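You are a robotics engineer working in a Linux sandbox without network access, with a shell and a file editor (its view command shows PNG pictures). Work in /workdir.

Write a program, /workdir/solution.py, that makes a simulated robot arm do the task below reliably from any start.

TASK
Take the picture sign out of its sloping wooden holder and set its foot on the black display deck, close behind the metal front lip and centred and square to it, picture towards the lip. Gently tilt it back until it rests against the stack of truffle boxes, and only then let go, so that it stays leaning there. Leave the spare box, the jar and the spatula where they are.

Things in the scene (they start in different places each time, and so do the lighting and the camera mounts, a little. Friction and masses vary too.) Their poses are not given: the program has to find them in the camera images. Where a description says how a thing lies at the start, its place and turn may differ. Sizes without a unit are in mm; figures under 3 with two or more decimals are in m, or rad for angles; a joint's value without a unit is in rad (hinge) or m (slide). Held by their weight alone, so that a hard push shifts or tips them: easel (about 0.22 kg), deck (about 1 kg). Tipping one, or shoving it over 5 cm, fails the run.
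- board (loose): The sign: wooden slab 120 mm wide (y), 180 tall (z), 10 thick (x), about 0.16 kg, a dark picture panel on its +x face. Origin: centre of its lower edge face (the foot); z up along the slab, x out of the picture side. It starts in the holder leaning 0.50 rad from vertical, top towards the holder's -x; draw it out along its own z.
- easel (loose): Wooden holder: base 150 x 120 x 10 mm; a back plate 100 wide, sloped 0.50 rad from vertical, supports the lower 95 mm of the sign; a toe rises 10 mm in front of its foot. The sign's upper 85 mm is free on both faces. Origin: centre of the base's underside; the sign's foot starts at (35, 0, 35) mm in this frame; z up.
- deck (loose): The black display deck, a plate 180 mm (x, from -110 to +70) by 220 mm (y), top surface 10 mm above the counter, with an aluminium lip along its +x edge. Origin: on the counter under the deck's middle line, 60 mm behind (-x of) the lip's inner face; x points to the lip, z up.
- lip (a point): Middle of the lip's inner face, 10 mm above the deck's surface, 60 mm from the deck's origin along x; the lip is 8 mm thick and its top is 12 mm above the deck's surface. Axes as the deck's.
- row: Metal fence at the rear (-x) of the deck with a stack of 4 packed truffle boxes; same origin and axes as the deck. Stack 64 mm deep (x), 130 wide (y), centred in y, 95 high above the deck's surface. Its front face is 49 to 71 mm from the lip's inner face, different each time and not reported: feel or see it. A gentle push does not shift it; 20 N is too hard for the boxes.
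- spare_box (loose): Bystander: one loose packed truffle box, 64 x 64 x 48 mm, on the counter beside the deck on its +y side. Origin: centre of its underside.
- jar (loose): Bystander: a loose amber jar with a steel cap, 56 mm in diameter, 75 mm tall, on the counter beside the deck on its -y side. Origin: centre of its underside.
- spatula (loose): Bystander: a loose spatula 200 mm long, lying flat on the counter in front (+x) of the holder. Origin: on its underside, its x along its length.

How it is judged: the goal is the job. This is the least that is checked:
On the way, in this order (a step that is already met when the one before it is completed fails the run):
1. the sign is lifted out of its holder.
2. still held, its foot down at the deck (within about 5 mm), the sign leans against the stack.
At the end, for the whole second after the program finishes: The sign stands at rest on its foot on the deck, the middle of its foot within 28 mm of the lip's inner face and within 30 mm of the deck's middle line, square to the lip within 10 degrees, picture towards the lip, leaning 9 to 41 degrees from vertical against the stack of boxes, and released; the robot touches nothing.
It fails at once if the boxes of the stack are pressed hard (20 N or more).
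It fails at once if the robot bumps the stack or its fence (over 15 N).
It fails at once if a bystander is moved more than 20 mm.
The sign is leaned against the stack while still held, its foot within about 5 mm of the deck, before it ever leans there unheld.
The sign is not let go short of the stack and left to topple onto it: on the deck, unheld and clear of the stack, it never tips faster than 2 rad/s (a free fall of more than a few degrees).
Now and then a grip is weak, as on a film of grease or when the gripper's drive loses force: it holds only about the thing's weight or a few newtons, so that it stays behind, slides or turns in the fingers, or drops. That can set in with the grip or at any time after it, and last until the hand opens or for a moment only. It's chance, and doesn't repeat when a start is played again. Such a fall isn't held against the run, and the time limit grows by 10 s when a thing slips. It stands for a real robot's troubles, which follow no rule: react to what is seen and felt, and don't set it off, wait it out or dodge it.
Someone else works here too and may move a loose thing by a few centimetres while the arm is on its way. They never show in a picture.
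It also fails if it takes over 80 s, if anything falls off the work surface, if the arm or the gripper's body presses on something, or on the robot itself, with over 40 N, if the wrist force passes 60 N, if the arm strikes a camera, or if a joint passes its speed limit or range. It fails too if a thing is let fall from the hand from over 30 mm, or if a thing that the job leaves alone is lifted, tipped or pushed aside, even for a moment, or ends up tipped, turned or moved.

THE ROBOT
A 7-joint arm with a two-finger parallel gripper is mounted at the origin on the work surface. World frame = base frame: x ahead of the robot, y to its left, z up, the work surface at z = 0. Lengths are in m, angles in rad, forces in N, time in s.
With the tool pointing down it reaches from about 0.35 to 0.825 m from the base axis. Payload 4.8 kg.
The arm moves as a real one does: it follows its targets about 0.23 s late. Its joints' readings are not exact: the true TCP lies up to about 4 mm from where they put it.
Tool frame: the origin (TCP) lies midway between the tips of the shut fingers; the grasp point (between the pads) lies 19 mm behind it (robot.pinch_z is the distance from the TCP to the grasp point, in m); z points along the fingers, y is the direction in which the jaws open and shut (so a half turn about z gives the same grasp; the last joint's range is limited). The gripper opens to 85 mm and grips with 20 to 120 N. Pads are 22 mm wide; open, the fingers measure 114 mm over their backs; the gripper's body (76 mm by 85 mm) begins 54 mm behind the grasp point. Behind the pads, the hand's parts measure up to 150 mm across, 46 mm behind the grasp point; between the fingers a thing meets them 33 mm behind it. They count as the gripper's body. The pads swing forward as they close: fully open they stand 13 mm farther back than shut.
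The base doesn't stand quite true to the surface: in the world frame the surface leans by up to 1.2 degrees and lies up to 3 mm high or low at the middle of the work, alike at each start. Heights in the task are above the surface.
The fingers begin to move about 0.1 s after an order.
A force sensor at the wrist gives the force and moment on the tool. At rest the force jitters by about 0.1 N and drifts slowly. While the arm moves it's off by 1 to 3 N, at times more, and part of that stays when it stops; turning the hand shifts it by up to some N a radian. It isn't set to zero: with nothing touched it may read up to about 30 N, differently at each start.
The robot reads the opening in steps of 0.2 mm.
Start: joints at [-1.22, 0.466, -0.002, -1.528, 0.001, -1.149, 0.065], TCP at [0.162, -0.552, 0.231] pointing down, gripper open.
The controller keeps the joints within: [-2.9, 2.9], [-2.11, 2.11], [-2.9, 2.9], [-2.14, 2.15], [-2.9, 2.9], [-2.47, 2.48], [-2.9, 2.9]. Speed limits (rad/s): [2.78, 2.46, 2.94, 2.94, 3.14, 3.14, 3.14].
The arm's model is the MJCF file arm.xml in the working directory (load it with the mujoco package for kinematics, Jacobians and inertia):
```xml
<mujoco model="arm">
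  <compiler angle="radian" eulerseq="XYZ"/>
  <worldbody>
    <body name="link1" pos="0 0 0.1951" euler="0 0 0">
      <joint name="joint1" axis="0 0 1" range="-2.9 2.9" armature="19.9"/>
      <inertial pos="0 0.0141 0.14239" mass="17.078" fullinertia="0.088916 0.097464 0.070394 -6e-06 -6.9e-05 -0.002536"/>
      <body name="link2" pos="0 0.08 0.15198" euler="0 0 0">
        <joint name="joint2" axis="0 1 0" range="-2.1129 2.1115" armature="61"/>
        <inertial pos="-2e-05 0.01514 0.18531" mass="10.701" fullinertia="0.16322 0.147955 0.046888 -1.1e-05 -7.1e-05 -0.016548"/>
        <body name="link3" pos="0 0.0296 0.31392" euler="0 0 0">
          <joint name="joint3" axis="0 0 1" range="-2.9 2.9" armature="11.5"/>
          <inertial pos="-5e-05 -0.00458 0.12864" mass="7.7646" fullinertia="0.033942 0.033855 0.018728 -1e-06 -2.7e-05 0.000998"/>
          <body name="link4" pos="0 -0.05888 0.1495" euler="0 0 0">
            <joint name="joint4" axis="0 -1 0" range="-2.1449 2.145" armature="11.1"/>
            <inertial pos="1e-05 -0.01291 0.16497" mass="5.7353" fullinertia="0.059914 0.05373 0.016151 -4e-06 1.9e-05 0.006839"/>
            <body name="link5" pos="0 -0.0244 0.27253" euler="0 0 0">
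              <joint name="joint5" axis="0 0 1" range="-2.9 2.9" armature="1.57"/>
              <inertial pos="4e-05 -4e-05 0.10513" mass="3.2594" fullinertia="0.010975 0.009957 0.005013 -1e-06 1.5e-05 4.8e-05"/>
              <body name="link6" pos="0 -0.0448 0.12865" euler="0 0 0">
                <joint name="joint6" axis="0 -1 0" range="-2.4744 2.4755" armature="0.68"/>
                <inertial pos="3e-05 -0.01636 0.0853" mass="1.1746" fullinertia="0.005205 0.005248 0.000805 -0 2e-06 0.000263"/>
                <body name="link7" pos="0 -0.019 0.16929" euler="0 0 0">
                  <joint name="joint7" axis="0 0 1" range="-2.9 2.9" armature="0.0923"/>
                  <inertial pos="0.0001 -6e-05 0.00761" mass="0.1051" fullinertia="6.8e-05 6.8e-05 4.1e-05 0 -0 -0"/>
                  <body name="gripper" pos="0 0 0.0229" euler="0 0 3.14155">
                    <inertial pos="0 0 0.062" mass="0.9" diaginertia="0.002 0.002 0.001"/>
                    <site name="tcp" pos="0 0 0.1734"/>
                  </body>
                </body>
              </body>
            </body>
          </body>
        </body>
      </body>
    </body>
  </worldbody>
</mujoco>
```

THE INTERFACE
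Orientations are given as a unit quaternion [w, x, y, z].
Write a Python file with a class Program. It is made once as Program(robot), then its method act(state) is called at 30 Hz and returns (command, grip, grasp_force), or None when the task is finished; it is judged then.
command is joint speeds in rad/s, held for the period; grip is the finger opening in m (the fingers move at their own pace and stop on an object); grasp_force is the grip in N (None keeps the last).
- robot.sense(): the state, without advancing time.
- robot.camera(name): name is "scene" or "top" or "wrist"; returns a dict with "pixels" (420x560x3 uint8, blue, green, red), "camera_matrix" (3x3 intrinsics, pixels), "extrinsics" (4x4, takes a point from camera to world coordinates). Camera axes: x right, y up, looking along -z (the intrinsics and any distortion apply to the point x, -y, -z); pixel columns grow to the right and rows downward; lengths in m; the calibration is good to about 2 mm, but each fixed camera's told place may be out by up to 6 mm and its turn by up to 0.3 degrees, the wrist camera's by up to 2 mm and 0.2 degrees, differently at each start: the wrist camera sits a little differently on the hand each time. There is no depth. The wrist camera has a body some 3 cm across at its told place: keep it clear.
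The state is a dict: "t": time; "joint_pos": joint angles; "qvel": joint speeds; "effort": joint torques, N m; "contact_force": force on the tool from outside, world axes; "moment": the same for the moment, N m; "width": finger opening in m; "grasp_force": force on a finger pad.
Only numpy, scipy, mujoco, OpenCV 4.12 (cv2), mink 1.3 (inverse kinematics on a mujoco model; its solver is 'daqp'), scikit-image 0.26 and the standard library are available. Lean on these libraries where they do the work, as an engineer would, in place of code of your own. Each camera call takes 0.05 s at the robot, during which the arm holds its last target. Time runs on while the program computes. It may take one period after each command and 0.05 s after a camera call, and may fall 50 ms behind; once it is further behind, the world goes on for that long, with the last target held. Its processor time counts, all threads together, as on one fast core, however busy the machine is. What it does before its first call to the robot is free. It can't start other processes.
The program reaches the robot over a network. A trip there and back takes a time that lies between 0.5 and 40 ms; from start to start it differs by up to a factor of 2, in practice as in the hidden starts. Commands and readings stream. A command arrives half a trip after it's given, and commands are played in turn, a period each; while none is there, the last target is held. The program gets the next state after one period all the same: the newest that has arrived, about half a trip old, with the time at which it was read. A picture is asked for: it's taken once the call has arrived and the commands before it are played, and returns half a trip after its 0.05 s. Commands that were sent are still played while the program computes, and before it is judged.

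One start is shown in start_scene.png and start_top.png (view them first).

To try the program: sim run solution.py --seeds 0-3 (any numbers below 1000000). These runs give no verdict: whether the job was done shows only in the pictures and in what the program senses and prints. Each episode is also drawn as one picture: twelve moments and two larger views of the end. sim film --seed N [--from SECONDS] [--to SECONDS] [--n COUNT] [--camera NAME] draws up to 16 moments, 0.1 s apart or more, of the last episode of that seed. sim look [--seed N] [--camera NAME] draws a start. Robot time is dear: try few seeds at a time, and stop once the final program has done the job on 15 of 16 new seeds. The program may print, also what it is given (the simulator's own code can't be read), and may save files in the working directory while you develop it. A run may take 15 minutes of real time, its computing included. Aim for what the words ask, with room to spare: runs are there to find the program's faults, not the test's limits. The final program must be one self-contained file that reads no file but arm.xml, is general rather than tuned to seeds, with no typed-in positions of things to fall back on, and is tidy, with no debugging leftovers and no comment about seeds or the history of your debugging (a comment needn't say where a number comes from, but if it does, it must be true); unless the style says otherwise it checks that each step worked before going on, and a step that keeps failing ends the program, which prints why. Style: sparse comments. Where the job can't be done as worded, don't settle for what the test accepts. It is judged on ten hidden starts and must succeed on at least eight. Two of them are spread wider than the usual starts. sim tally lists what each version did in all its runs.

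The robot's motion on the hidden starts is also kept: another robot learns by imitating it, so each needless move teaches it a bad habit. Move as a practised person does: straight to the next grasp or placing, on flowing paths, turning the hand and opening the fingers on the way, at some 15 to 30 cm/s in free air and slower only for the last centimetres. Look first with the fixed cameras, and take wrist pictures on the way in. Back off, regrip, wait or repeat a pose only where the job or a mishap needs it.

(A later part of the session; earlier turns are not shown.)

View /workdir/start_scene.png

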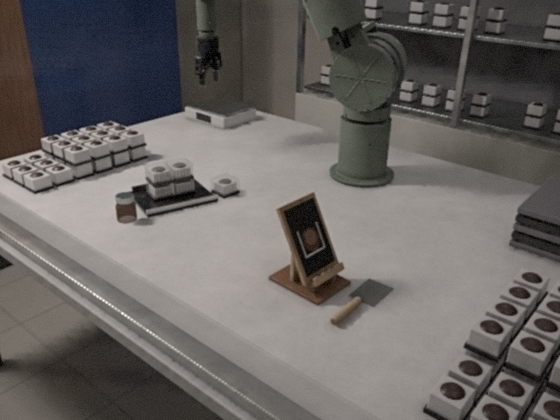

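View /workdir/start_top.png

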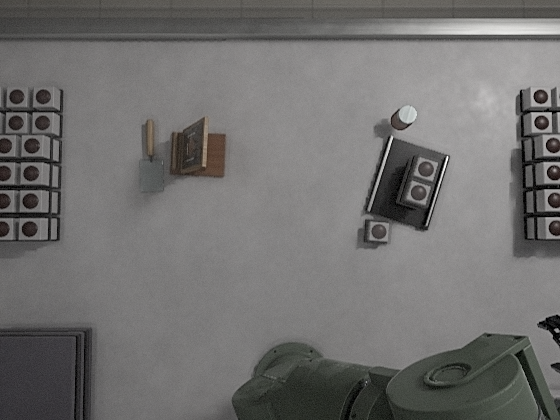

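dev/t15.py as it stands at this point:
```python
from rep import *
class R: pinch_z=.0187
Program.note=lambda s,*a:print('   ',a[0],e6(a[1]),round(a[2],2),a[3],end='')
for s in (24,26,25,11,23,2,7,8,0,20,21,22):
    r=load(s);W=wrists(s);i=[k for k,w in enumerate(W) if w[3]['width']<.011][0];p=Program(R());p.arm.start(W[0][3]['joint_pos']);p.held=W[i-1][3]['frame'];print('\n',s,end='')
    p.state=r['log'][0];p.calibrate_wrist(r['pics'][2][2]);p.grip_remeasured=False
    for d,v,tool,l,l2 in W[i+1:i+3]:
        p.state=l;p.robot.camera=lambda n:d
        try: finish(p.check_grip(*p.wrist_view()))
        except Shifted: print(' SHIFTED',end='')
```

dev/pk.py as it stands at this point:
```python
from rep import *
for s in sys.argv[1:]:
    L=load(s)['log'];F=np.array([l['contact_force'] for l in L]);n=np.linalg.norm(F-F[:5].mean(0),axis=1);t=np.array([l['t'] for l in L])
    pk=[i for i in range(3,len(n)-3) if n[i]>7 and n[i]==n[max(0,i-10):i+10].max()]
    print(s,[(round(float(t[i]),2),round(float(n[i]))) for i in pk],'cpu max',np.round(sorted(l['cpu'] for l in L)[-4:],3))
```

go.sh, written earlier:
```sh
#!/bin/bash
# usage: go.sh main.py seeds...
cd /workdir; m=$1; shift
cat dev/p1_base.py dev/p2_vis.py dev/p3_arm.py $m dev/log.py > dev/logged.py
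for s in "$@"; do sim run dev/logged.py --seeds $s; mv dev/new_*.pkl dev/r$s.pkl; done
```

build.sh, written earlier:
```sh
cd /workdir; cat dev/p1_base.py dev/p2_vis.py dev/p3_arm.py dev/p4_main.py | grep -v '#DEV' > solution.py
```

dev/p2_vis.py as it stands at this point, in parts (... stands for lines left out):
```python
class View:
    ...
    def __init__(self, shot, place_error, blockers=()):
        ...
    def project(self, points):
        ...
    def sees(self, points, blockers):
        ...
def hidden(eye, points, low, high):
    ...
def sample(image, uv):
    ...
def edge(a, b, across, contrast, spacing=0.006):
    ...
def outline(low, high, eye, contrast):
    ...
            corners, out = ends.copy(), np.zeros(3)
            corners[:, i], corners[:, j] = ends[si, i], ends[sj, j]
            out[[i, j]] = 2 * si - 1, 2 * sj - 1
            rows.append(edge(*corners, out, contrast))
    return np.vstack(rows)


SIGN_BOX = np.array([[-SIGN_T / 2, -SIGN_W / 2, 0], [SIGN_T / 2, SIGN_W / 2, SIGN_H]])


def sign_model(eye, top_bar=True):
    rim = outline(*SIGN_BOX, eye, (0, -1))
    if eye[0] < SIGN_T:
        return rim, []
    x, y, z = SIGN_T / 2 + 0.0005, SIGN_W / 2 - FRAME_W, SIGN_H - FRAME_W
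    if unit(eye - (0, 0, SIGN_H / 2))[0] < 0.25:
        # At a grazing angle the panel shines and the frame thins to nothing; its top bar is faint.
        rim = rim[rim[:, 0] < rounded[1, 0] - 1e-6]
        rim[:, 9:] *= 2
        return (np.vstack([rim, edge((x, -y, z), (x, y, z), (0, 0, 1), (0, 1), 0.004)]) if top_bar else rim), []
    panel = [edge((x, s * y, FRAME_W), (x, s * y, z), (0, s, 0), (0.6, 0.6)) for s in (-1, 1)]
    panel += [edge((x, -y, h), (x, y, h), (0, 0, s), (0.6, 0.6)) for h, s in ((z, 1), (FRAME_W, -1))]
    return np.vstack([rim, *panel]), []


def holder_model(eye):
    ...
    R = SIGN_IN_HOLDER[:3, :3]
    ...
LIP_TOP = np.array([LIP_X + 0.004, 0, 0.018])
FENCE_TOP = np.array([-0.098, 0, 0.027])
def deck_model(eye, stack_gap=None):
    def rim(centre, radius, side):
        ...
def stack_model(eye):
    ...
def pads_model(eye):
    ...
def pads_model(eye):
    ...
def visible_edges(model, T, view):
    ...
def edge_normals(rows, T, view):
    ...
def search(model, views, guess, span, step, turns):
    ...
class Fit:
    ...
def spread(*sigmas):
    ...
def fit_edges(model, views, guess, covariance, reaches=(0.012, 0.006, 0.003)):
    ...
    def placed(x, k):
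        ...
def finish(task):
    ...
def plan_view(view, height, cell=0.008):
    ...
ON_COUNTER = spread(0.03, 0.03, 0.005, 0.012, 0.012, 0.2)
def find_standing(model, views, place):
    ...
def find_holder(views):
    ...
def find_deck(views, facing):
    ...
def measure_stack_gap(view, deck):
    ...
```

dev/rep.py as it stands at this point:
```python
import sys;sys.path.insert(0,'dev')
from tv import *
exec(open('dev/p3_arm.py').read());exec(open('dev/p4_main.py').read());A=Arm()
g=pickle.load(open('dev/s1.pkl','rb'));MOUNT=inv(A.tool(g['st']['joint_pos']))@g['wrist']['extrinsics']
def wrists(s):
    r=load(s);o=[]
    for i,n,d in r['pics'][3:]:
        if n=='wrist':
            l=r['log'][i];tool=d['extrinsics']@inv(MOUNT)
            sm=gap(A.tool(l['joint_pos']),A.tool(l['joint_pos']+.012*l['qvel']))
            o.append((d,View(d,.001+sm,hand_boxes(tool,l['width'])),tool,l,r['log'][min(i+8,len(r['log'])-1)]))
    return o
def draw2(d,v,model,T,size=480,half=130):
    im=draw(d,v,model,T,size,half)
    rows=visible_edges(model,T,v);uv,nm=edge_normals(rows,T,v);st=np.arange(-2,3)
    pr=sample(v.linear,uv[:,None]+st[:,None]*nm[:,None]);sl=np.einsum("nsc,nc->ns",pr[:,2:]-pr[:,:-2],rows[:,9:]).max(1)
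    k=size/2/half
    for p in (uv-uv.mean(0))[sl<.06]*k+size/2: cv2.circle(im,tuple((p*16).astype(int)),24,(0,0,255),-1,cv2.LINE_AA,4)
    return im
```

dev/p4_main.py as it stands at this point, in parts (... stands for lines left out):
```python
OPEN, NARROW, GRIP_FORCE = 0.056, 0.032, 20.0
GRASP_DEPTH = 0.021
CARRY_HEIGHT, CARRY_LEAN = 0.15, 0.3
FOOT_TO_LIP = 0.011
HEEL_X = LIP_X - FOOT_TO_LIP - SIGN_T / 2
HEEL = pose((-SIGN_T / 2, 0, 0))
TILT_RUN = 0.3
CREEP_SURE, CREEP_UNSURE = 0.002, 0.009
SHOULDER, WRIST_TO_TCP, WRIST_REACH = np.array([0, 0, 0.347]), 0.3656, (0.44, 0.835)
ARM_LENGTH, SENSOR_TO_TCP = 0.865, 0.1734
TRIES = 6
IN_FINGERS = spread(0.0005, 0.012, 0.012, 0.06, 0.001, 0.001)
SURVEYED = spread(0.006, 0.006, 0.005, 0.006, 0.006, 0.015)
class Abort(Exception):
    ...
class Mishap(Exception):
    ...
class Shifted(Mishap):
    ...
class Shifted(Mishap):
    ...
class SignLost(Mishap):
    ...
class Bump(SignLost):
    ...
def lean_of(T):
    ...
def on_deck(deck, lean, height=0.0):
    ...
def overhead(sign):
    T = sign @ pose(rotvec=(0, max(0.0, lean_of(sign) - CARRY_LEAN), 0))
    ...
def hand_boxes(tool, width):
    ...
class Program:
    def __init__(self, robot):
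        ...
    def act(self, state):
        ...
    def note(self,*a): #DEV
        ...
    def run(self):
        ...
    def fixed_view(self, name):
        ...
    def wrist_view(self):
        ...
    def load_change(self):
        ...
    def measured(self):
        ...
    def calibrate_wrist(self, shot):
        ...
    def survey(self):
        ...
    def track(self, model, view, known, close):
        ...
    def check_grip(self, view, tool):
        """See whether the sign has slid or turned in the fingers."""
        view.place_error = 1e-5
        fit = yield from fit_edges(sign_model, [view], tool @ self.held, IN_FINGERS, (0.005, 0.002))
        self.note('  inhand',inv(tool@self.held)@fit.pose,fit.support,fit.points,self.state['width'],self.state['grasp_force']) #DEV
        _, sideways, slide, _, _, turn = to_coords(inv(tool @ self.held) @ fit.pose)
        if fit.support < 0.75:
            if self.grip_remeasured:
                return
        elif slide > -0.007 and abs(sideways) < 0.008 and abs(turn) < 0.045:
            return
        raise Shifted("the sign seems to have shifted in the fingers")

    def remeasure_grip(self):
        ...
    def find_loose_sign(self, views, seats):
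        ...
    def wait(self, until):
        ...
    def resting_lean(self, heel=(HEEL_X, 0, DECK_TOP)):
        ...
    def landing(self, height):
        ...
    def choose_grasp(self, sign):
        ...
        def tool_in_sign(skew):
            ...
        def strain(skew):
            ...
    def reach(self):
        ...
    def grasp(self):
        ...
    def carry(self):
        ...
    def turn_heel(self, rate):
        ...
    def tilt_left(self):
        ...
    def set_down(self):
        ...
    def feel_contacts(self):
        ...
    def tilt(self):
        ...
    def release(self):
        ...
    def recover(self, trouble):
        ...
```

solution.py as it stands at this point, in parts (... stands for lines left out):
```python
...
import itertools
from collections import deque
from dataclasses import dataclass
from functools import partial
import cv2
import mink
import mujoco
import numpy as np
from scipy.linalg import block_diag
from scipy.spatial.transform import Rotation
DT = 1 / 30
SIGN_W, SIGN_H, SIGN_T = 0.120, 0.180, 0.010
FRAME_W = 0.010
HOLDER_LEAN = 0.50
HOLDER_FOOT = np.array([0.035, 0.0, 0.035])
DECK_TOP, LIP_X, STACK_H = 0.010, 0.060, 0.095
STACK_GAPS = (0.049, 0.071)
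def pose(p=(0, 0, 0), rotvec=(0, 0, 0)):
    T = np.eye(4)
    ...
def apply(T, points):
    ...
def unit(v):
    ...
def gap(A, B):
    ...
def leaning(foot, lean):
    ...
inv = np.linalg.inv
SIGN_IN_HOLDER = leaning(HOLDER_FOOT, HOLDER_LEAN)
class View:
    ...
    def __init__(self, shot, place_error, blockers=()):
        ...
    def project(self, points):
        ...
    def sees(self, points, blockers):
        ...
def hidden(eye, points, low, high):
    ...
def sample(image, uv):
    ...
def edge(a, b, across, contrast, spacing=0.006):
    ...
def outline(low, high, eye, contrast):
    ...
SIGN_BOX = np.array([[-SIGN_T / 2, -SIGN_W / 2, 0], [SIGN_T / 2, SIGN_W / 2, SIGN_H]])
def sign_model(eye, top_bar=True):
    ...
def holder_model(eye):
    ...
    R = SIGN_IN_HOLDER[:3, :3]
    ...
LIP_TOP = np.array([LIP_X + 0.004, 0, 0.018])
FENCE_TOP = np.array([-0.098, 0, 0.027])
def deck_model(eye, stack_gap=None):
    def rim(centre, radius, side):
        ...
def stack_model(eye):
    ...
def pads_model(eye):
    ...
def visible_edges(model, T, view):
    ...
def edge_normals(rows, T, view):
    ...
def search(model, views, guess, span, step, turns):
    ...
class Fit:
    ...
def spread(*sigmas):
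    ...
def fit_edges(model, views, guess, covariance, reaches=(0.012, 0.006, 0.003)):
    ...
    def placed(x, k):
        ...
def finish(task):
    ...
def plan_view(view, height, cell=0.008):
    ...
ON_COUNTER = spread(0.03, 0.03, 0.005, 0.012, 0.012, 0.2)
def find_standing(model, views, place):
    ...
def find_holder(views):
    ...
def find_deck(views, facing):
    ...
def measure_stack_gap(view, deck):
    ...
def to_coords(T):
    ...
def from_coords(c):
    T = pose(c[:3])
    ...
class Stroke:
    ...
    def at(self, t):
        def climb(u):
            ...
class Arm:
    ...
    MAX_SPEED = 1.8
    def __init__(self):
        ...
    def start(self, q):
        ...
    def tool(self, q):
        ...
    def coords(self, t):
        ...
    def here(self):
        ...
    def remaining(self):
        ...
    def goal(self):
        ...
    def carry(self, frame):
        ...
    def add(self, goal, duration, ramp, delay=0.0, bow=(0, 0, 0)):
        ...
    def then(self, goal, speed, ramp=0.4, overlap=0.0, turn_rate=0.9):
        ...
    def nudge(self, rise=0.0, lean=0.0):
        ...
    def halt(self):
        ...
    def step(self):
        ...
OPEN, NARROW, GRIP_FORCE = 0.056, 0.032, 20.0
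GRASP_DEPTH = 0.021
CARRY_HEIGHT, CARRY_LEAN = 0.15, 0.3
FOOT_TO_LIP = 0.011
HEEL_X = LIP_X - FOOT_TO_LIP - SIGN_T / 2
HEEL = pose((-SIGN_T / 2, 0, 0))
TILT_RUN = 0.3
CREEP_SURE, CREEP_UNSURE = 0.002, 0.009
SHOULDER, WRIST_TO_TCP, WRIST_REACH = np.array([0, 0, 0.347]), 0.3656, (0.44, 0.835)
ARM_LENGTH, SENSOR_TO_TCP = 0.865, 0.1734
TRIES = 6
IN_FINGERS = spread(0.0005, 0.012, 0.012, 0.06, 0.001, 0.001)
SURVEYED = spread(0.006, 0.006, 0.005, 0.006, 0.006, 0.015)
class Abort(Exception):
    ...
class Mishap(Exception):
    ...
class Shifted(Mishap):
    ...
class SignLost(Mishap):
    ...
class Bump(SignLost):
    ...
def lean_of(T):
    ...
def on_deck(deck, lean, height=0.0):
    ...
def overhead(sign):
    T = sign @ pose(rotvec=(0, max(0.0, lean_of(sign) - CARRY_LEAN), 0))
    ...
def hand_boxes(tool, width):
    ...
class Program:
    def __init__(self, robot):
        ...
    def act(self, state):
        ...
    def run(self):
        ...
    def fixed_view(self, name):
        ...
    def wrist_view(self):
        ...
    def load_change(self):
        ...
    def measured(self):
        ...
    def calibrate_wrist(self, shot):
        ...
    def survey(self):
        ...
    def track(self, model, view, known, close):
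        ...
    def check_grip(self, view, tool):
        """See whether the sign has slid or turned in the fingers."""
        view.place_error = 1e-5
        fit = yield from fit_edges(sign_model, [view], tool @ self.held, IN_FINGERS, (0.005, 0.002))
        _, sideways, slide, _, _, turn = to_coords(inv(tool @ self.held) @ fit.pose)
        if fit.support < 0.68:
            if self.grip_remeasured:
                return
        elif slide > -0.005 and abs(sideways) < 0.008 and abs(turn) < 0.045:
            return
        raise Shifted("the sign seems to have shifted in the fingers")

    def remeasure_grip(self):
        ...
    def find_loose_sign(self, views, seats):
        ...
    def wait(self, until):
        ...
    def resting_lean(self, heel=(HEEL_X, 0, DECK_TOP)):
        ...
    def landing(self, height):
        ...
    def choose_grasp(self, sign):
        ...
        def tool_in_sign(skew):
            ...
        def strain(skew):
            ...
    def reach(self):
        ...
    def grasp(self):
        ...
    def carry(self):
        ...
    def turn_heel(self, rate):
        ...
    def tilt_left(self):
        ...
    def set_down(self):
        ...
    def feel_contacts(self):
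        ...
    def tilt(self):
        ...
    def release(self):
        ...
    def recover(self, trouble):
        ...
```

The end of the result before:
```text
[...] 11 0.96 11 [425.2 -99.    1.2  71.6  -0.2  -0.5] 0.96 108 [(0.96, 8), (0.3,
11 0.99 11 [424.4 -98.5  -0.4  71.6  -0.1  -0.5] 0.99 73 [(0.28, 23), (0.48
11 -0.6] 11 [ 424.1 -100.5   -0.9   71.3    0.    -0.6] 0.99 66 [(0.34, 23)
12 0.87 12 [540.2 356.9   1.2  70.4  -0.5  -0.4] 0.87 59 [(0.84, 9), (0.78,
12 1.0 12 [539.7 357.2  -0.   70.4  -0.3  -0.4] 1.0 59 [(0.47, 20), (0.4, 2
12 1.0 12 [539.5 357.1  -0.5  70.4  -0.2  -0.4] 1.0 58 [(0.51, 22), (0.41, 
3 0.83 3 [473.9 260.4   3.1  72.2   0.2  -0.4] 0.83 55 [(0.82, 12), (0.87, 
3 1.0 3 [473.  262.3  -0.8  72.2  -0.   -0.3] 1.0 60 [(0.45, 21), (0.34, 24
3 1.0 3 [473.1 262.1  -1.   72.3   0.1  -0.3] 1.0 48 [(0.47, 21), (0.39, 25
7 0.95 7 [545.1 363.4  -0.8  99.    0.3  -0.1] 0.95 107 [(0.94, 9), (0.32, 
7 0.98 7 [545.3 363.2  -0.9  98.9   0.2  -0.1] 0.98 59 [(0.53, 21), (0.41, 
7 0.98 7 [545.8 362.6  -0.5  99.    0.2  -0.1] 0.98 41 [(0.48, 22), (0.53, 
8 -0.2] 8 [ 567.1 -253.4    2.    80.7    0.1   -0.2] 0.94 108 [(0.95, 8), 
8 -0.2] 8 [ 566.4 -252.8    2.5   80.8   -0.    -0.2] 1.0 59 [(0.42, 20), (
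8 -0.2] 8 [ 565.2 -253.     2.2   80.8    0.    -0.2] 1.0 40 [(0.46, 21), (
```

```bash
cd /workdir; for v in 0.0002 0.0; do sed -i -E "s/rounded = SIGN_BOX \+ .*/rounded = SIGN_BOX + [[$v], [-$v]]/" dev/p2_vis.py; python dev/t15.py | sed 's/  */ /g; s/mount[^i]*//'; done
```

```text

 24 inhand [-0.3 -0.7 3.8 -0. -0. -0.3] 0.91 43 inhand [-0.3 -0.1 2.9 -0. -0. -0.2] 0.96 45
 26 inhand [ -0.4 -15.9 -10.3 -0. -0. -6.3] 0.83 40 SHIFTED inhand [ -0.4 -16.1 -10.2 -0. -0. -6.4] 0.83 40 SHIFTED
 25 inhand [-0.4 2.2 5.8 -0. -0. -0.1] 1.0 20 inhand [-0.5 1.7 5.3 -0. -0. -0.1] 1.0 20
 11 inhand [-0.8 -1.4 0.5 -0. -0. -0.7] 0.84 37 inhand [-0.5 -1.9 2.8 -0. -0. -0.6] 0.88 38
 23 inhand [ 0. -2.4 3.9 -0. 0. -0.3] 0.98 46 inhand [ 0.1 -2.8 6.6 -0. 0. -1. ] 0.89 41
 2 inhand [-0.3 0.7 2.9 -0. -0. -0.1] 0.94 44 inhand [-0.2 0.6 3.8 -0. -0. -0.1] 0.96 45
 7 inhand [-0.3 -0.6 3. -0. -0. 0.3] 0.9 43 inhand [-0.2 -2.4 2.8 -0. -0. -0.4] 1.0 48
 8 inhand [-0.7 0.2 1.1 -0. -0. -0.5] 0.98 46 inhand [-0.8 0.6 2.3 -0. -0. -0.5] 1.0 47
 0 inhand [-0.2 -0.6 3.6 -0. -0. -0. ] 1.0 47 inhand [-0.3 -0.7 4.6 -0. -0. -0.1] 0.98 46
 20 inhand [-0. -0.1 3.3 -0. -0. 0.3] 0.98 46 inhand [ 0. -0.8 3.7 -0. -0. -0. ] 1.0 47
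 21 inhand [-0.2 -1.8 1.5 -0. -0. -0.3] 0.96 46 inhand [-0.2 -1.7 2.8 -0. -0. -0.4] 0.91 43
 22 inhand [-0.6 -0.3 0.3 -0. -0. 0.1] 0.73 35 SHIFTED inhand [-0.2 -1.7 1.8 -0. -0. -0.4] 0.94 44
 24 inhand [-0.4 -0.7 1.8 -0. -0. -0.4] 0.87 41 inhand [-0.3 -2.3 1. -0. -0. -0.4] 0.94 45
 26 inhand [ -0.6 -14.9 -12.7 -0. -0. -6.2] 0.82 40 SHIFTED inhand [ -0.5 -15.7 -11.9 -0. -0. -6.4] 0.8 39 SHIFTED
 25 inhand [-0.5 2.2 3.9 -0. -0. 0. ] 1.0 20 inhand [-0.5 1.6 3.7 -0. -0. -0.1] 0.95 19
 11 inhand [-0.7 -1.1 -0.2 -0. -0. -0.7] 0.84 37 inhand [-0.5 -1.4 1.2 -0. -0. -0.6] 0.89 39
 23 inhand [-0.1 -2. 2.1 -0. -0. -0.3] 1.0 47 inhand [-0. -2.5 5. -0. 0. -0.9] 0.83 38
 2 inhand [-0.3 1.1 1.3 -0. -0. -0.1] 0.96 45 inhand [-0.4 1. 1.5 -0. -0. -0.1] 0.96 45
 7 inhand [-0.3 -0.2 1.4 -0. -0. 0.3] 0.9 43 inhand [-0.3 -2. 1. -0. -0. -0.5] 0.98 47
 8 inhand [-0.6 0.5 0.1 -0. -0. -0.5] 0.91 43 inhand [-0.7 0.7 1.1 -0. -0. -0.6] 1.0 47
 0 inhand [-0.3 -0.2 2.1 -0. -0. 0. ] 1.0 47 inhand [-0.3 -0.2 3. -0. -0. -0. ] 0.98 46
 20 inhand [-0.1 0.2 1.3 -0. -0. 0.2] 0.98 47 inhand [-0.1 -0.5 2.1 -0. -0. -0.1] 1.0 47
 21 inhand [-0.2 -1.5 -0.2 -0. -0. -0.4] 0.96 46 inhand [-0.3 -1.4 1.2 -0. -0. -0.4] 0.89 42
 22 inhand [-0.6 -0.1 -0.8 -0. -0. 0.1] 0.75 36 inhand [-0.2 -1.3 0.3 -0. -0. -0.4] 0.96 46
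```

```bash
cd /workdir; python - <<'E'
p='dev/p2_vis.py';s=open(p).read()
import re
s=re.sub(r"    rounded = SIGN_BOX.*\n","",s).replace("outline(*rounded","outline(*SIGN_BOX").replace("rounded[1, 0]","SIGN_T / 2")
s=s.replace("        rim[:, 9:] *= 2\n","        rim[:, 9:] *= 2\n")
open(p,'w').write(s)
p='dev/p4_main.py';s=open(p).read()
s=s.replace("if fit.support < 0.75:\n            if self.grip","if fit.support < 0.68:\n            if self.grip").replace("slide > -0.007","slide > -0.005")
open(p,'w').write(s)
for f in ('fa','fc'):
    t=open(f'dev/{f}.py').read();k=t.index('\n_t=' if f=='fa' else '\n_g=');open(f'dev/{f}.py','w').write(s+t[k:])
E
(dev/go.sh dev/fa.py 24; dev/go.sh dev/fc.py 27) | grep -v '^1 run\| x \|gap'; python dev/pk.py 24 27
```

```text
seed 24: ran (18.62 s, 0.17 s of it while the program computed)
  peaks (forces smoothed over 0.04 s; joint_speed as a share of its limit): {'wrist_N': 9.46, 'joint_speed': 0.26}
  printed:
    0.00 mount [0.0, -3.0, -1.3, -0.0, -0.0, -0.0] 1.0 20
    0.00 survey [568.9, 114.1, -0.5, 69.0, 0.1, -0.5] 1.0 [535.7, -110.1, -1.4, 86.2, 0.3, -0.4] 0.9283 0.049
    0.00 skew 0.0 0.0
    3.04   track [571.4, 114.9, -1.9, 69.5, 0.2, -0.8] 0.9398 78
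    INJECT
    3.58   track [542.0, 99.2, -2.2, 76.4, 0.2, -0.7] 0.0 0
    4.09   SEARCH [572.3, 112.5, -1.7, 69.5, 0.1, -0.8] 1.0 60
    At 4.1 s the holder was not where it had been.
    4.09 skew 0.0 0.0
    4.41   track [572.2, 112.5, -1.7, 69.5, 0.1, -0.8] 1.0 57
    5.13   track [572.2, 112.5, -1.7, 69.5, 0.1, -0.8] 1.0 58
    5.95   track [572.2, 112.4, -1.5, 69.5, 0.1, -0.8] 0.9762 41
    6.62 grasp 0.0096 26.0908 [0.1978, -0.0167, -0.9174]
    8.37   track [537.0, -112.2, -0.8, 86.2, 0.3, -0.5] 1.0 92
    INJECT
    8.82   track [518.4, -131.9, -1.2, 93.0, 0.2, -0.5] 0.1681 19
    9.28   SEARCH [537.3, -112.3, -0.3, 86.3, 0.5, -0.5] 1.0 118
    At 9.3 s the deck was not where it had been.
    10.27   track [537.4, -112.2, -0.4, 86.2, 0.5, -0.5] 1.0 49
    10.72   track [537.4, -112.2, -0.3, 86.3, 0.4, -0.5] 1.0 111
    10.78   inhand [-0.3, 0.2, 1.9, -0.0, -0.0, 0.1] 0.9149 43 0.0096 26.0621
    11.27   track [537.4, -112.2, -0.1, 86.2, 0.4, -0.5] 1.0 94
    11.33   inhand [-0.3, -0.4, 3.5, -0.0, -0.0, 0.0] 0.9787 46 0.0096 26.0612
    13.57 touch [43.9, -0.5, 9.7, -0.0, -11.8, -0.1]
    15.83 stack [44.7, -0.8, 10.2, -0.1, -21.4, -0.1] 0.245 0.4951 1.5169 0.0005
    16.03  confirm 0.8595 5.7496 0.0005
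    17.27 final [47.2, 1.0, 10.7, -0.8, -23.7, 0.3] 0.9596
    Done at 17.3 s: the sign leans against the stack.
seed 24 drawn, picture: /workdir/pics/film_37_24.png
seed 27: ran (21.79 s, 0.18 s of it while the program computed)
  peaks (forces smoothed over 0.04 s; joint_speed as a share of its limit): {'wrist_N': 27.04, 'joint_speed': 0.25}
  printed:
    0.00 mount [0.0, -0.4, -1.3, -0.0, -0.0, -0.0] 1.0 20
    0.00 survey [476.1, 294.2, -4.6, 73.4, 0.1, -0.4] 0.9974 [487.6, -208.0, -1.7, 79.0, 0.1, -0.3] 0.9503 0.0545
    0.00 skew 0.0 0.0
    3.48   track [473.4, 296.9, -2.5, 73.8, 0.1, -0.4] 0.8387 52
    4.17   track [472.6, 297.2, -3.7, 73.8, 0.2, -0.4] 1.0 58
    5.02   track [472.4, 296.8, -3.2, 73.9, 0.2, -0.4] 1.0 41
    6.82 grasp 0.0095 24.2264 [-0.2377, 0.7412, -0.9068]
    9.60   track [483.2, -207.0, 0.0, 78.8, 0.2, -0.5] 1.0 78
    10.05   track [482.0, -206.0, 1.5, 78.8, 0.5, -0.4] 0.949 93
    10.12   inhand [-0.6, -14.5, -19.0, -0.0, -0.0, -4.7] 0.6863 35 0.0095 24.1417
    At 10.1 s the sign seems to have shifted in the fingers.
    10.45   SLIP? [-0.8, -20.4, -22.5, -0.0, -0.0, -6.7] 0.8755 218
    11.54   track [481.7, -206.1, 0.8, 78.8, 0.5, -0.4] 1.0 49
    11.99   track [481.5, -206.3, 1.0, 78.8, 0.3, -0.5] 0.9902 101
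    12.06   inhand [-0.6, 0.0, -3.4, -0.0, -0.0, -0.5] 1.0 52 0.0095 24.1478
    12.54   track [481.5, -206.0, 1.9, 78.8, 0.1, -0.4] 0.9457 122
    12.61   inhand [-0.6, 0.7, -3.5, -0.0, -0.0, -0.2] 1.0 52 0.0095 24.1324
    17.68 touch [43.4, -2.9, 5.5, -0.2, -16.3, -0.3]
    19.01 stack [42.9, 0.3, 8.3, -0.2, -18.8, -0.0] 0.2777 -0.3827 1.5112 0.0027
    19.21  confirm 0.497 3.9796 0.0027
    20.44 final [47.3, 0.5, 7.8, -1.4, -22.0, 0.5] 0.9747
    Done at 20.4 s: the sign leans against the stack.
seed 27 drawn, picture: /workdir/pics/film_38_27.png
24 [(13.63, 11)] cpu max [0.012 0.014 0.018 0.262]
27 [(17.74, 27)] cpu max [0.014 0.017 0.095 0.307]
```

```bash
cd /workdir; sed -i 's/if aim < self.creep_from + 0.01:/if aim < 0.012:/' dev/p4_main.py; cat > dev/t17.py <<'E'
from rep import *
class R: pinch_z=.0187
Program.note=lambda *a:None
for s in (24,27,25,11,23,2,20,21,22):
    r=load(s);W=wrists(s);i=[k for k,w in enumerate(W) if w[3]['width']<.011][0];p=Program(R());p.arm.start(W[0][3]['joint_pos']);out=[]
    p.state=r['log'][0];p.calibrate_wrist(r['pics'][2][2]);D=[l for l in r['log'] if l['width']<.011][-1]['deck'];g=None
    for k,(d,v,tool,l,l2) in enumerate(W[i:i+3]):
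        p.state=l;p.robot.camera=lambda n:d;v,tool=p.wrist_view();v.blockers.append((tool@l['frame'],*(SIGN_BOX+[[-.003],[.003]])))
        m=partial(deck_model,stack_gap=g);C=SURVEYED if k==0 else spread(.002,.002,.002,.004,.004,.004)
        f0=finish(fit_edges(m,[v],D,C));res=[]
        for sh in((0,.03,0),(0,-.03,0),(.03,0,0),(-.03,0,0)):
            K=D@pose(sh);f=finish(fit_edges(m,[v],K,C));t=finish(p.track(m,v,Fit(K,1,1,C),False))
            res.append('%.2f/%d'%(f.support,gap(t.pose,f0.pose)*1e3))
        out.append('%.2f '%f0.support+' '.join(res));g=measure_stack_gap(v,f0.pose) or g
    print(s,' | '.join(out))
E
python dev/t17.py; bash dev/build.sh; sed -n '1,/^# -* the job/p' solution.py
```

```text
24 1.00 0.56/0 0.36/0 0.51/0 0.61/0 | 1.00 0.40/0 0.42/0 0.36/0 0.40/0 | 1.00 0.39/0 0.39/0 0.22/0 0.39/0
27 1.00 0.56/0 0.42/0 0.43/0 0.47/0 | 0.95 0.41/0 0.37/0 0.34/0 0.29/0 | 0.99 0.60/0 0.48/0 0.33/0 0.30/0
25 1.00 0.48/0 0.51/0 0.52/0 0.42/0 | 1.00 0.58/1 0.59/1 0.40/1 0.79/29 | 1.00 0.00/2 0.00/1 0.43/30 0.80/29
11 0.93 0.76/29 0.65/0 0.45/0 0.25/0 | 0.88 0.54/3 0.68/3 0.37/1 0.29/1 | 0.95 0.32/2 0.48/1 0.32/1 0.28/2
23 1.00 0.65/0 0.55/0 0.43/0 0.24/0 | 1.00 0.72/0 0.65/0 0.31/0 0.30/0 | 1.00 0.41/0 0.30/0 0.35/0 0.48/0
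2 1.00 0.84/28 0.71/0 0.36/0 0.19/0 | 1.00 0.00/1 0.30/1 0.24/1 0.68/1 | 0.97 0.39/0 0.36/0 0.31/0 0.43/0
20 0.87 0.54/0 0.42/0 0.76/21 0.42/0 | 0.98 0.49/0 0.45/0 0.31/0 0.49/0 | 0.94 0.00/0 0.22/0 0.48/0 0.44/0
21 0.98 0.75/27 0.61/0 0.36/0 0.35/0 | 1.00 0.43/1 0.44/1 0.28/1 0.30/1 | 0.99 0.37/0 0.40/0 0.28/0 0.37/0
22 1.00 0.55/0 0.43/0 0.43/0 0.38/0 | 1.00 0.51/0 0.47/0 0.31/0 0.40/0 | 1.00 0.40/0 0.39/0 0.28/0 0.40/0
"""Move the picture sign from its holder to the display deck and lean it on the stack of boxes."""
import itertools
from collections import deque
from dataclasses import dataclass
from functools import partial

import cv2
import mink
import mujoco
import numpy as np
from scipy.linalg import block_diag
from scipy.spatial.transform import Rotation

DT = 1 / 30

SIGN_W, SIGN_H, SIGN_T = 0.120, 0.180, 0.010
FRAME_W = 0.010
HOLDER_LEAN = 0.50
HOLDER_FOOT = np.array([0.035, 0.0, 0.035])
DECK_TOP, LIP_X, STACK_H = 0.010, 0.060, 0.095
STACK_GAPS = (0.049, 0.071)


def pose(p=(0, 0, 0), rotvec=(0, 0, 0)):
    T = np.eye(4)
    T[:3, :3] = cv2.Rodrigues(np.array(rotvec, float))[0]
    T[:3, 3] = p
    return T


def apply(T, points):
    return np.asarray(points) @ T[:3, :3].T + T[:3, 3]


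def unit(v):
    return v / (np.linalg.norm(v, axis=-1, keepdims=True) + 1e-12)


def gap(A, B):
    return np.linalg.norm(A[:3, 3] - B[:3, 3])


def leaning(foot, lean):
    return pose(foot, (0, -lean, 0))


inv = np.linalg.inv
SIGN_IN_HOLDER = leaning(HOLDER_FOOT, HOLDER_LEAN)


# ---------------------------------------------------------------- vision

class View:
    """A calibrated picture as two channels: brightness and woodiness."""

    def __init__(self, shot, place_error, blockers=()):
        self.place_error = place_error
        self.blockers = list(blockers)
        self.centre = shot["extrinsics"][:3, 3]
        self.focal = shot["camera_matrix"][0, 0]
        self.P = shot["camera_matrix"] @ np.diag([1.0, -1, -1]) @ inv(shot["extrinsics"])[:3]
        image = cv2.GaussianBlur(shot["pixels"].astype(np.float32), (0, 0), 0.8)
        grey, warm = cv2.split(cv2.transform(image, np.array([[1 / 3, 1 / 3, 1 / 3], [-1, 0, 1]])))
        level = float(np.percentile(grey[::8, ::8], 70))
        warm -= grey * float(np.median((warm[::8, ::8] / (grey[::8, ::8] + 1))[grey[::8, ::8] > 0.8 * level]))
        self.linear = cv2.merge([grey, 2 * warm]) / level
        self.relative = cv2.merge([np.log((grey + 10) / (level + 10)), np.minimum(3 * warm / (grey + 15), 1)])

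    def project(self, points):
        h = points @ self.P[:, :3].T + self.P[:, 3]
        return h[..., :2] / np.maximum(h[..., 2:], 1e-3)

    def sees(self, points, blockers):
        uv = self.project(points)
        seen = np.all((uv > 5) & (uv < np.array(self.linear.shape[1::-1]) - 6), axis=1)
        for T, low, high in self.blockers + blockers:
            seen &= ~hidden(apply(inv(T), self.centre), apply(inv(T), points), low, high)
        return seen


def hidden(eye, points, low, high):
    ray = points - eye + 1e-12
    a, b = (low - eye) / ray, (high - eye) / ray
    enter, leave = np.minimum(a, b).max(1), np.maximum(a, b).min(1)
    return (enter < leave) & (enter < 0.995) & (leave > 0)


def sample(image, uv):
    return cv2.remap(image, uv.astype(np.float32), None, cv2.INTER_LINEAR, borderMode=cv2.BORDER_REPLICATE)


def edge(a, b, across, contrast, spacing=0.006):
    """Rows of point, tangent, direction across, and the change of the two channels that way."""
    a, b = np.array(a, float), np.array(b, float)
    n = max(5, round(np.linalg.norm(b - a) / spacing))
    points = a + np.outer(np.linspace(0, 1, n + 2)[1:-1], b - a)
    return np.hstack([points, np.tile(np.r_[unit(b - a), across, contrast], (n, 1))])


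def outline(low, high, eye, contrast):
    """The edges of a box that form its silhouette from the eye."""
    ends = np.array([low, high])
    rows = []
    for (i, j), si, sj in itertools.product([(0, 1), (0, 2), (1, 2)], (0, 1), (0, 1)):
        facing_i = (eye[i] - ends[si, i]) * (2 * si - 1) > 0
        facing_j = (eye[j] - ends[sj, j]) * (2 * sj - 1) > 0
        if facing_i != facing_j:
            corners, out = ends.copy(), np.zeros(3)
            corners[:, i], corners[:, j] = ends[si, i], ends[sj, j]
            out[[i, j]] = 2 * si - 1, 2 * sj - 1
            rows.append(edge(*corners, out, contrast))
    return np.vstack(rows)


SIGN_BOX = np.array([[-SIGN_T / 2, -SIGN_W / 2, 0], [SIGN_T / 2, SIGN_W / 2, SIGN_H]])


def sign_model(eye, top_bar=True):
    rim = outline(*SIGN_BOX, eye, (0, -1))
    if eye[0] < SIGN_T:
        return rim, []
    x, y, z = SIGN_T / 2 + 0.0005, SIGN_W / 2 - FRAME_W, SIGN_H - FRAME_W
    if unit(eye - (0, 0, SIGN_H / 2))[0] < 0.25:
        # At a grazing angle the panel shines and the frame thins to nothing; its top bar is faint.
        rim = rim[rim[:, 0] < SIGN_T / 2 - 1e-6]
        rim[:, 9:] *= 2
        return (np.vstack([rim, edge((x, -y, z), (x, y, z), (0, 0, 1), (0, 1), 0.004)]) if top_bar else rim), []
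    panel = [edge((x, s * y, FRAME_W), (x, s * y, z), (0, s, 0), (0.6, 0.6)) for s in (-1, 1)]
    panel += [edge((x, -y, h), (x, y, h), (0, 0, s), (0.6, 0.6)) for h, s in ((z, 1), (FRAME_W, -1))]
    return np.vstack([rim, *panel]), []


def holder_model(eye):
    """The sign standing in its holder, in the holder's frame."""
    sign, _ = sign_model(apply(inv(SIGN_IN_HOLDER), eye), top_bar=False)
    sign = sign[sign[:, 2] > 0.025]
    R = SIGN_IN_HOLDER[:3, :3]
    sign = np.hstack([apply(SIGN_IN_HOLDER, sign[:, :3]), sign[:, 3:6] @ R.T, sign[:, 6:9] @ R.T, sign[:, 9:]])
    low, high = np.array([-0.075, -0.06, 0]), np.array([0.075, 0.06, 0.01])
    # Wood in front of wood shows no edge.
    ray = sign[:, :3] - eye
    behind = eye + ray * (high[2] - eye[2]) / ray[:, 2:]
    sign = sign[(sign[:, 10] > 0) | np.any(np.abs(behind[:, :2]) > high[:2] + 0.006, axis=1)]
    solids = [(SIGN_IN_HOLDER, *(SIGN_BOX + [[0.002], [-0.002]])),
              (SIGN_IN_HOLDER, np.array([-0.03, -0.056, 0]), np.array([-0.005, 0.056, 0.1])),
              (SIGN_IN_HOLDER, np.array([-0.015, -0.064, -0.012]), np.array([0.028, 0.064, 0.012]))]
    return np.vstack([sign, outline(low, high, eye, (0.15, -1))]), solids


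LIP_TOP = np.array([LIP_X + 0.004, 0, 0.018])
FENCE_TOP = np.array([-0.098, 0, 0.027])


def deck_model(eye, stack_gap=None):
    def rim(centre, radius, side):
        across = side * np.cross((0, 1, 0), unit((eye - centre) * (1, 0, 1)))
        middle = centre + radius * across
        return edge(middle - (0, 0.1, 0), middle + (0, 0.1, 0), across, (-1, 0))

    rear_hidden = unit((eye - FENCE_TOP) * (1, 0, 1))[0] > 0.25
    plate = outline((-0.11, -0.11, 0), (0.07, 0.11, DECK_TOP), eye, (1, 0))
    rows = [plate[(plate[:, 0] < LIP_X - 0.004) & (plate[:, 0] > (-0.1 if rear_hidden else -1))],
            rim(LIP_TOP, 0.0045, -1), rim(FENCE_TOP, 0.003, 1)]
    if not rear_hidden:
        rows.append(rim(FENCE_TOP, 0.003, -1))
    rows = np.vstack(rows)
    front, rear = LIP_X - STACK_GAPS[0], LIP_X - STACK_GAPS[1] - 0.064
    if stack_gap:
        front, rear = LIP_X - stack_gap, LIP_X - stack_gap - 0.064
    rows = rows[~hidden(eye, rows[:, :3], (rear - 0.003, -0.068, DECK_TOP), (front + 0.003, 0.068, DECK_TOP + STACK_H))]
    if stack_gap:
        stack, _ = stack_model(eye - (front, 0, 0))
        stack[:, 0] += front
        rows = np.vstack([rows, stack])
    return rows, []


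def stack_model(eye):
    """The stack's front face, at x = 0, and the front and rear of the two truffles on top."""
    box = outline((-0.064, -0.065, DECK_TOP), (0, 0.065, DECK_TOP + STACK_H), eye, (-1, 0))
    turn = np.r_[np.linspace(-0.6, 0.6, 7), np.linspace(-0.6, 0.6, 7) + np.pi]
    out = np.stack([np.cos(turn), np.sin(turn), 0 * turn], 1)
    arcs = [np.hstack([(-0.032, y, 0.095) + 0.02 * out, np.cross((0, 0, 1), out), out, np.tile((1, -0.5), (14, 1))])
            for y in (-0.0325, 0.0325)]
    return np.vstack([box[(box[:, 0] > -0.001) & (box[:, 4] != 0)], *arcs]), []


def pads_model(eye):
    """The tips of the fully open pads, in the tool's frame."""
    return np.vstack([edge((-0.01, side * 0.0425, -0.013), (0.01, side * 0.0425, -0.013), (0, -side, 0), (1, 0), 0.002)
                      for side in (-1, 1)]), []


def visible_edges(model, T, view):
    rows, solids = model(apply(inv(T), view.centre))
    return rows[view.sees(apply(T, rows[:, :3]), [(T @ S, low, high) for S, low, high in solids])]


def edge_normals(rows, T, view):
    points = apply(T, rows[:, :3])
    uv = view.project(points)
    along = view.project(points + 1e-3 * rows[:, 3:6] @ T[:3, :3].T) - uv
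    across = view.project(points + 1e-3 * rows[:, 6:9] @ T[:3, :3].T) - uv
    normal = unit(along[:, ::-1] * (1, -1))
    return uv, normal * np.sign(np.sum(normal * across, 1, keepdims=True))


def search(model, views, guess, span, step, turns):
    """Try the model on a grid of level shifts and turns about the guess; best pose for each turn."""
    axis = np.arange(-span, span + step / 2, step)
    shifts = np.array([(x, y, 0) for x in axis for y in axis])
    found = []
    for turn in turns:
        T = guess @ pose(rotvec=turn * guess[2, :3])
        score = np.zeros(len(shifts))
        for view in views:
            rows = visible_edges(model, T, view)[::2]
            if len(rows) == 0:
                continue
            _, normal = edge_normals(rows, T, view)
            offset = (normal * 0.7 * step * view.focal / np.linalg.norm(view.centre - T[:3, 3])).astype(np.float32)
            h = (apply(T, rows[:, :3]) @ view.P[:, :3].T + view.P[:, 3]).astype(np.float32)
            h = h + (shifts @ view.P[:, :3].T).astype(np.float32)[:, None]
            uv = h[..., :2] / h[..., 2:]
            change = (sample(view.relative, uv + offset) - sample(view.relative, uv - offset))
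            contrast = rows[:, 9:].astype(np.float32)
            score += np.clip(change[..., 0] * contrast[:, 0] + change[..., 1] * contrast[:, 1], -0.5, 0.5).sum(1)
        found.append((score.max(), pose(shifts[score.argmax()]) @ T))
        yield
    return sorted(found, key=lambda f: -f[0])


@dataclass
class Fit:
    pose: np.ndarray
    support: float
    points: int
    covariance: np.ndarray


def spread(*sigmas):
    return np.diag(np.square(sigmas))


def fit_edges(model, views, guess, covariance, reaches=(0.012, 0.006, 0.003)):
    """Refine a pose on the pictures' edges. Covariances are of shift and turn, in the thing's own axes."""
    prior = inv(block_diag(covariance, *(np.eye(3) * v.place_error ** 2 for v in views)))
    x = np.zeros(len(prior))

    def placed(x, k):
        return pose(x[6 + 3 * k:9 + 3 * k]) @ guess @ pose(x[:3], x[3:6])

    for reach in reaches:
        matches, expected = [], 0
        for k, view in enumerate(views):
            T = placed(x, k)
            rows = visible_edges(model, T, view)
            if len(rows) == 0:
                continue
            uv, normal = edge_normals(rows, T, view)
            ranges = np.linalg.norm(apply(T, rows[:, :3]) - view.centre, axis=1)
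            radius = np.clip(reach * view.focal / ranges, 2, 30)[:, None]
            n = int(np.ceil(radius.max()))
            steps = np.arange(-n - 2, n + 3)
            profile = sample(view.linear, uv[:, None] + steps[:, None] * normal[:, None])
            slope = np.einsum("nsc,nc->ns", profile[:, 2:] - profile[:, :-2], rows[:, 9:])
            best = 1 + np.argmax(slope[:, 1:-1] * np.maximum(0, 1 - 0.5 * (steps[2:-2] / radius) ** 2), 1)
            before, peak, after = (slope[np.arange(len(rows)), best + d] for d in (-1, 0, 1))
            shift = steps[best + 1] + np.clip((after - before) / (4 * peak - 2 * before - 2 * after + 1e-6), -1, 1)
            ok = peak > 0.06
            matches.append((k, rows[ok, :3], (uv + shift[:, None] * normal)[ok], normal[ok]))
            expected += len(rows)
        if sum(len(m[1]) for m in matches) < 12:
            return Fit(guess, 0.0, 0, covariance)
        for scale in (n / 2 + 1, n / 4 + 0.5, n / 8 + 0.5, 1.0):
            errors, jacobians = [], []
            for k, points, target, normal in matches:
                view, T = views[k], placed(x, k)
                world = apply(T, points)
                uv, depth = view.project(world), world @ view.P[2, :3] + view.P[2, 3]
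                pull = (normal @ view.P[:2, :3] - np.outer(np.sum(normal * uv, 1), view.P[2, :3])) / depth[:, None]
                J = np.zeros((len(points), len(x)))
                J[:, :3] = pull @ guess[:3, :3]
                J[:, 3:6] = np.cross(points, pull @ T[:3, :3])
                J[:, 6 + 3 * k:9 + 3 * k] = pull
                errors.append(np.sum((target - uv) * normal, 1))
                jacobians.append(J)
            error, J = np.concatenate(errors), np.vstack(jacobians)
            weight = 0.5 / (1 + (error / scale) ** 2)
            information = J.T @ (weight[:, None] * J) + prior
            x += np.linalg.solve(information, J.T @ (weight * error) - prior @ x)
        yield
    agreeing = int(np.sum(np.abs(error) < 1.5))
    return Fit(guess @ pose(x[:3], x[3:6]), agreeing / expected, agreeing, inv(information)[:6, :6])


def finish(task):
    """Run a stepwise computation to its end at once."""
    while True:
        try:
            next(task)
        except StopIteration as done:
            return done.value


def plan_view(view, height, cell=0.008):
    """The reachable counter as seen at one height, and the place of each cell."""
    x, y = np.meshgrid(np.arange(0.2, 0.92, cell), np.arange(-0.58, 0.58, cell))
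    grid = np.stack([x, y, np.full_like(x, height)], -1)
    return sample(view.relative, view.project(grid)), grid * (1, 1, 0)


ON_COUNTER = spread(0.03, 0.03, 0.005, 0.012, 0.012, 0.2)


def find_standing(model, views, place):
    """Find a thing that stands on the counter near a place, turned any way."""
    rough = finish(search(model, views, pose(place), 0.06, 0.012, np.arange(0, 2 * np.pi, np.pi / 18)))
    return max((finish(fit_edges(model, views, T, ON_COUNTER)) for _, T in rough[:3]), key=lambda f: f.points)


def find_holder(views):
    image, grid = plan_view(views[0], 0.07)
    wood = cv2.GaussianBlur(image[..., 1], (0, 0), 5)
    return find_standing(holder_model, views, grid.reshape(-1, 3)[wood.argmax()])


def find_deck(views, facing):
    image, grid = plan_view(views[0], DECK_TOP)
    dark = np.clip(-image[..., 0], 0, 1) - 2 * cv2.blur(np.maximum(image[..., 1], 0), (5, 5))
    blob = cv2.blur(dark, (23, 23)) - cv2.blur(np.clip(-image[..., 0], 0, 1), (45, 45))
    deck = find_standing(deck_model, views, grid.reshape(-1, 3)[blob.argmax()])
    reverse = finish(fit_edges(deck_model, views, deck.pose @ pose((-0.04, 0, 0), (0, 0, np.pi)), ON_COUNTER))
    # Lip and fence look much alike: a near tie goes to the reading that turns the sign less.
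    return max(deck, reverse, key=lambda f: f.support + 0.05 * f.pose[:3, 0] @ facing)


def measure_stack_gap(view, deck):
    gaps = np.arange(STACK_GAPS[0] - 0.002, STACK_GAPS[1] + 0.0025, 0.0005)
    middle = deck @ pose((LIP_X - gaps.mean(), 0, 0))
    rows = visible_edges(stack_model, middle, view)
    if len(rows) < 25:
        return None
    _, normal = edge_normals(rows, middle, view)
    uv = view.project(apply(middle, rows[:, :3]) + np.outer(gaps.mean() - gaps, deck[:3, 0])[:, None])
    change = sample(view.relative, uv + 1.5 * normal) - sample(view.relative, uv - 1.5 * normal)
    return gaps[np.clip(np.sum(change * rows[:, 9:], 2), -0.3, 0.3).sum(1).argmax()]


# ---------------------------------------------------------------- motion

def to_coords(T):
    return np.r_[T[:3, 3], Rotation.from_matrix(T[:3, :3]).as_euler("ZYX")]


def from_coords(c):
    T = pose(c[:3])
    T[:3, :3] = Rotation.from_euler("ZYX", c[3:]).as_matrix()
    return T


@dataclass
class Stroke:
    """A displacement with smooth ramps. Strokes that overlap add up to one flowing path."""
    start: float
    duration: float
    ramp: float
    delta: np.ndarray
    bow: np.ndarray

    def at(self, t):
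        def climb(u):
            if u <= 0:
                return 0.0
            if u >= self.ramp:
                return u - self.ramp / 2
            return u / 2 - self.ramp / (2 * np.pi) * np.sin(np.pi * u / self.ramp)

        cruise = self.duration - self.ramp
        s = (climb(t - self.start) - climb(t - self.start - cruise)) / cruise
        return s * self.delta + 4 * s * (1 - s) * self.bow


class Arm:
    """Steers a frame carried by the tool along strokes and turns them into joint speeds."""

    MAX_SPEED = 1.8

    def __init__(self):
        self.model = mujoco.MjModel.from_xml_path("arm.xml")
        self.model.jnt_range[3, 1] = -0.15  # the elbow never straightens or flips
        self.target = mink.Configuration(self.model)
        self.probe = mink.Configuration(self.model)
        self.task = mink.FrameTask("tcp", "site", position_cost=1.0, orientation_cost=0.3, lm_damping=0.1)
        self.posture = mink.PostureTask(self.model, cost=[0, 0, 0.004, 0, 0, 0, 0])
        self.posture.set_target(np.zeros(7))
        self.limits = [mink.ConfigurationLimit(self.model, min_distance_from_limits=0.04),
                       mink.VelocityLimit(self.model, {f"joint{i}": self.MAX_SPEED for i in range(1, 8)})]
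        self.clock = 0.0
        self.strokes = []

    def start(self, q):
        self.target.update(q)
        self.frame = pose(rotvec=(np.pi, 0, 0))
        self.origin = to_coords(self.tool(q) @ self.frame)

    def tool(self, q):
        self.probe.update(q)
        return self.probe.get_transform_frame_to_world("tcp", "site").as_matrix()

    def coords(self, t):
        return self.origin + sum(s.at(t) for s in self.strokes)

    @property
    def here(self):
        return from_coords(self.coords(self.clock))

    @property
    def remaining(self):
        return max((s.start + s.duration - self.clock for s in self.strokes), default=0.0)

    @property
    def goal(self):
        return from_coords(self.coords(self.clock + self.remaining))

    def carry(self, frame):
        """Steer another frame of the tool from now on."""
        tool = self.here @ inv(self.frame)
        self.origin = self.origin + to_coords(tool @ frame) - self.coords(self.clock)
        self.frame = frame

    def add(self, goal, duration, ramp, delay=0.0, bow=(0, 0, 0)):
        delta = to_coords(goal) - to_coords(self.goal)
        delta[3:] = (delta[3:] + np.pi) % (2 * np.pi) - np.pi
        self.strokes.append(Stroke(self.clock + delay, duration, min(ramp, duration / 2), delta, np.r_[bow, 0, 0, 0]))

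    def then(self, goal, speed, ramp=0.4, overlap=0.0, turn_rate=0.9):
        """Queue a move, bowed outwards if it would pass near the base; returns the clock at its end."""
        last = self.goal
        turn = Rotation.from_matrix(last[:3, :3].T @ goal[:3, :3]).magnitude()
        a, b = last[:3, 3] * (1, 1, 0), goal[:3, 3] * (1, 1, 0)
        radius = min((np.linalg.norm(a) + np.linalg.norm(b)) / 2, 0.52)
        bow = unit(a + b) * max(0.0, radius - np.linalg.norm(a + b) / 2)
        duration = ramp + max(gap(last, goal) / speed, turn / turn_rate, ramp)
        self.add(goal, duration, ramp, max(0.0, self.remaining - overlap), bow)
        return self.clock + self.remaining

    def nudge(self, rise=0.0, lean=0.0):
        self.origin = self.origin + (0, 0, rise, 0, -lean, 0)

    def halt(self):
        self.origin, self.strokes = self.coords(self.clock), []

    def step(self):
        self.clock += DT
        for stroke in [s for s in self.strokes if s.start + s.duration <= self.clock]:
            self.origin = self.origin + stroke.delta
            self.strokes = [s for s in self.strokes if s is not stroke]
        self.task.set_target(mink.SE3.from_matrix(self.here @ inv(self.frame)))
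        speed = mink.solve_ik(self.target, [self.task, self.posture], DT, "daqp", 1e-5, limits=self.limits)
        self.target.integrate_inplace(speed, DT)
        return speed


# ---------------------------------------------------------------- the job
```

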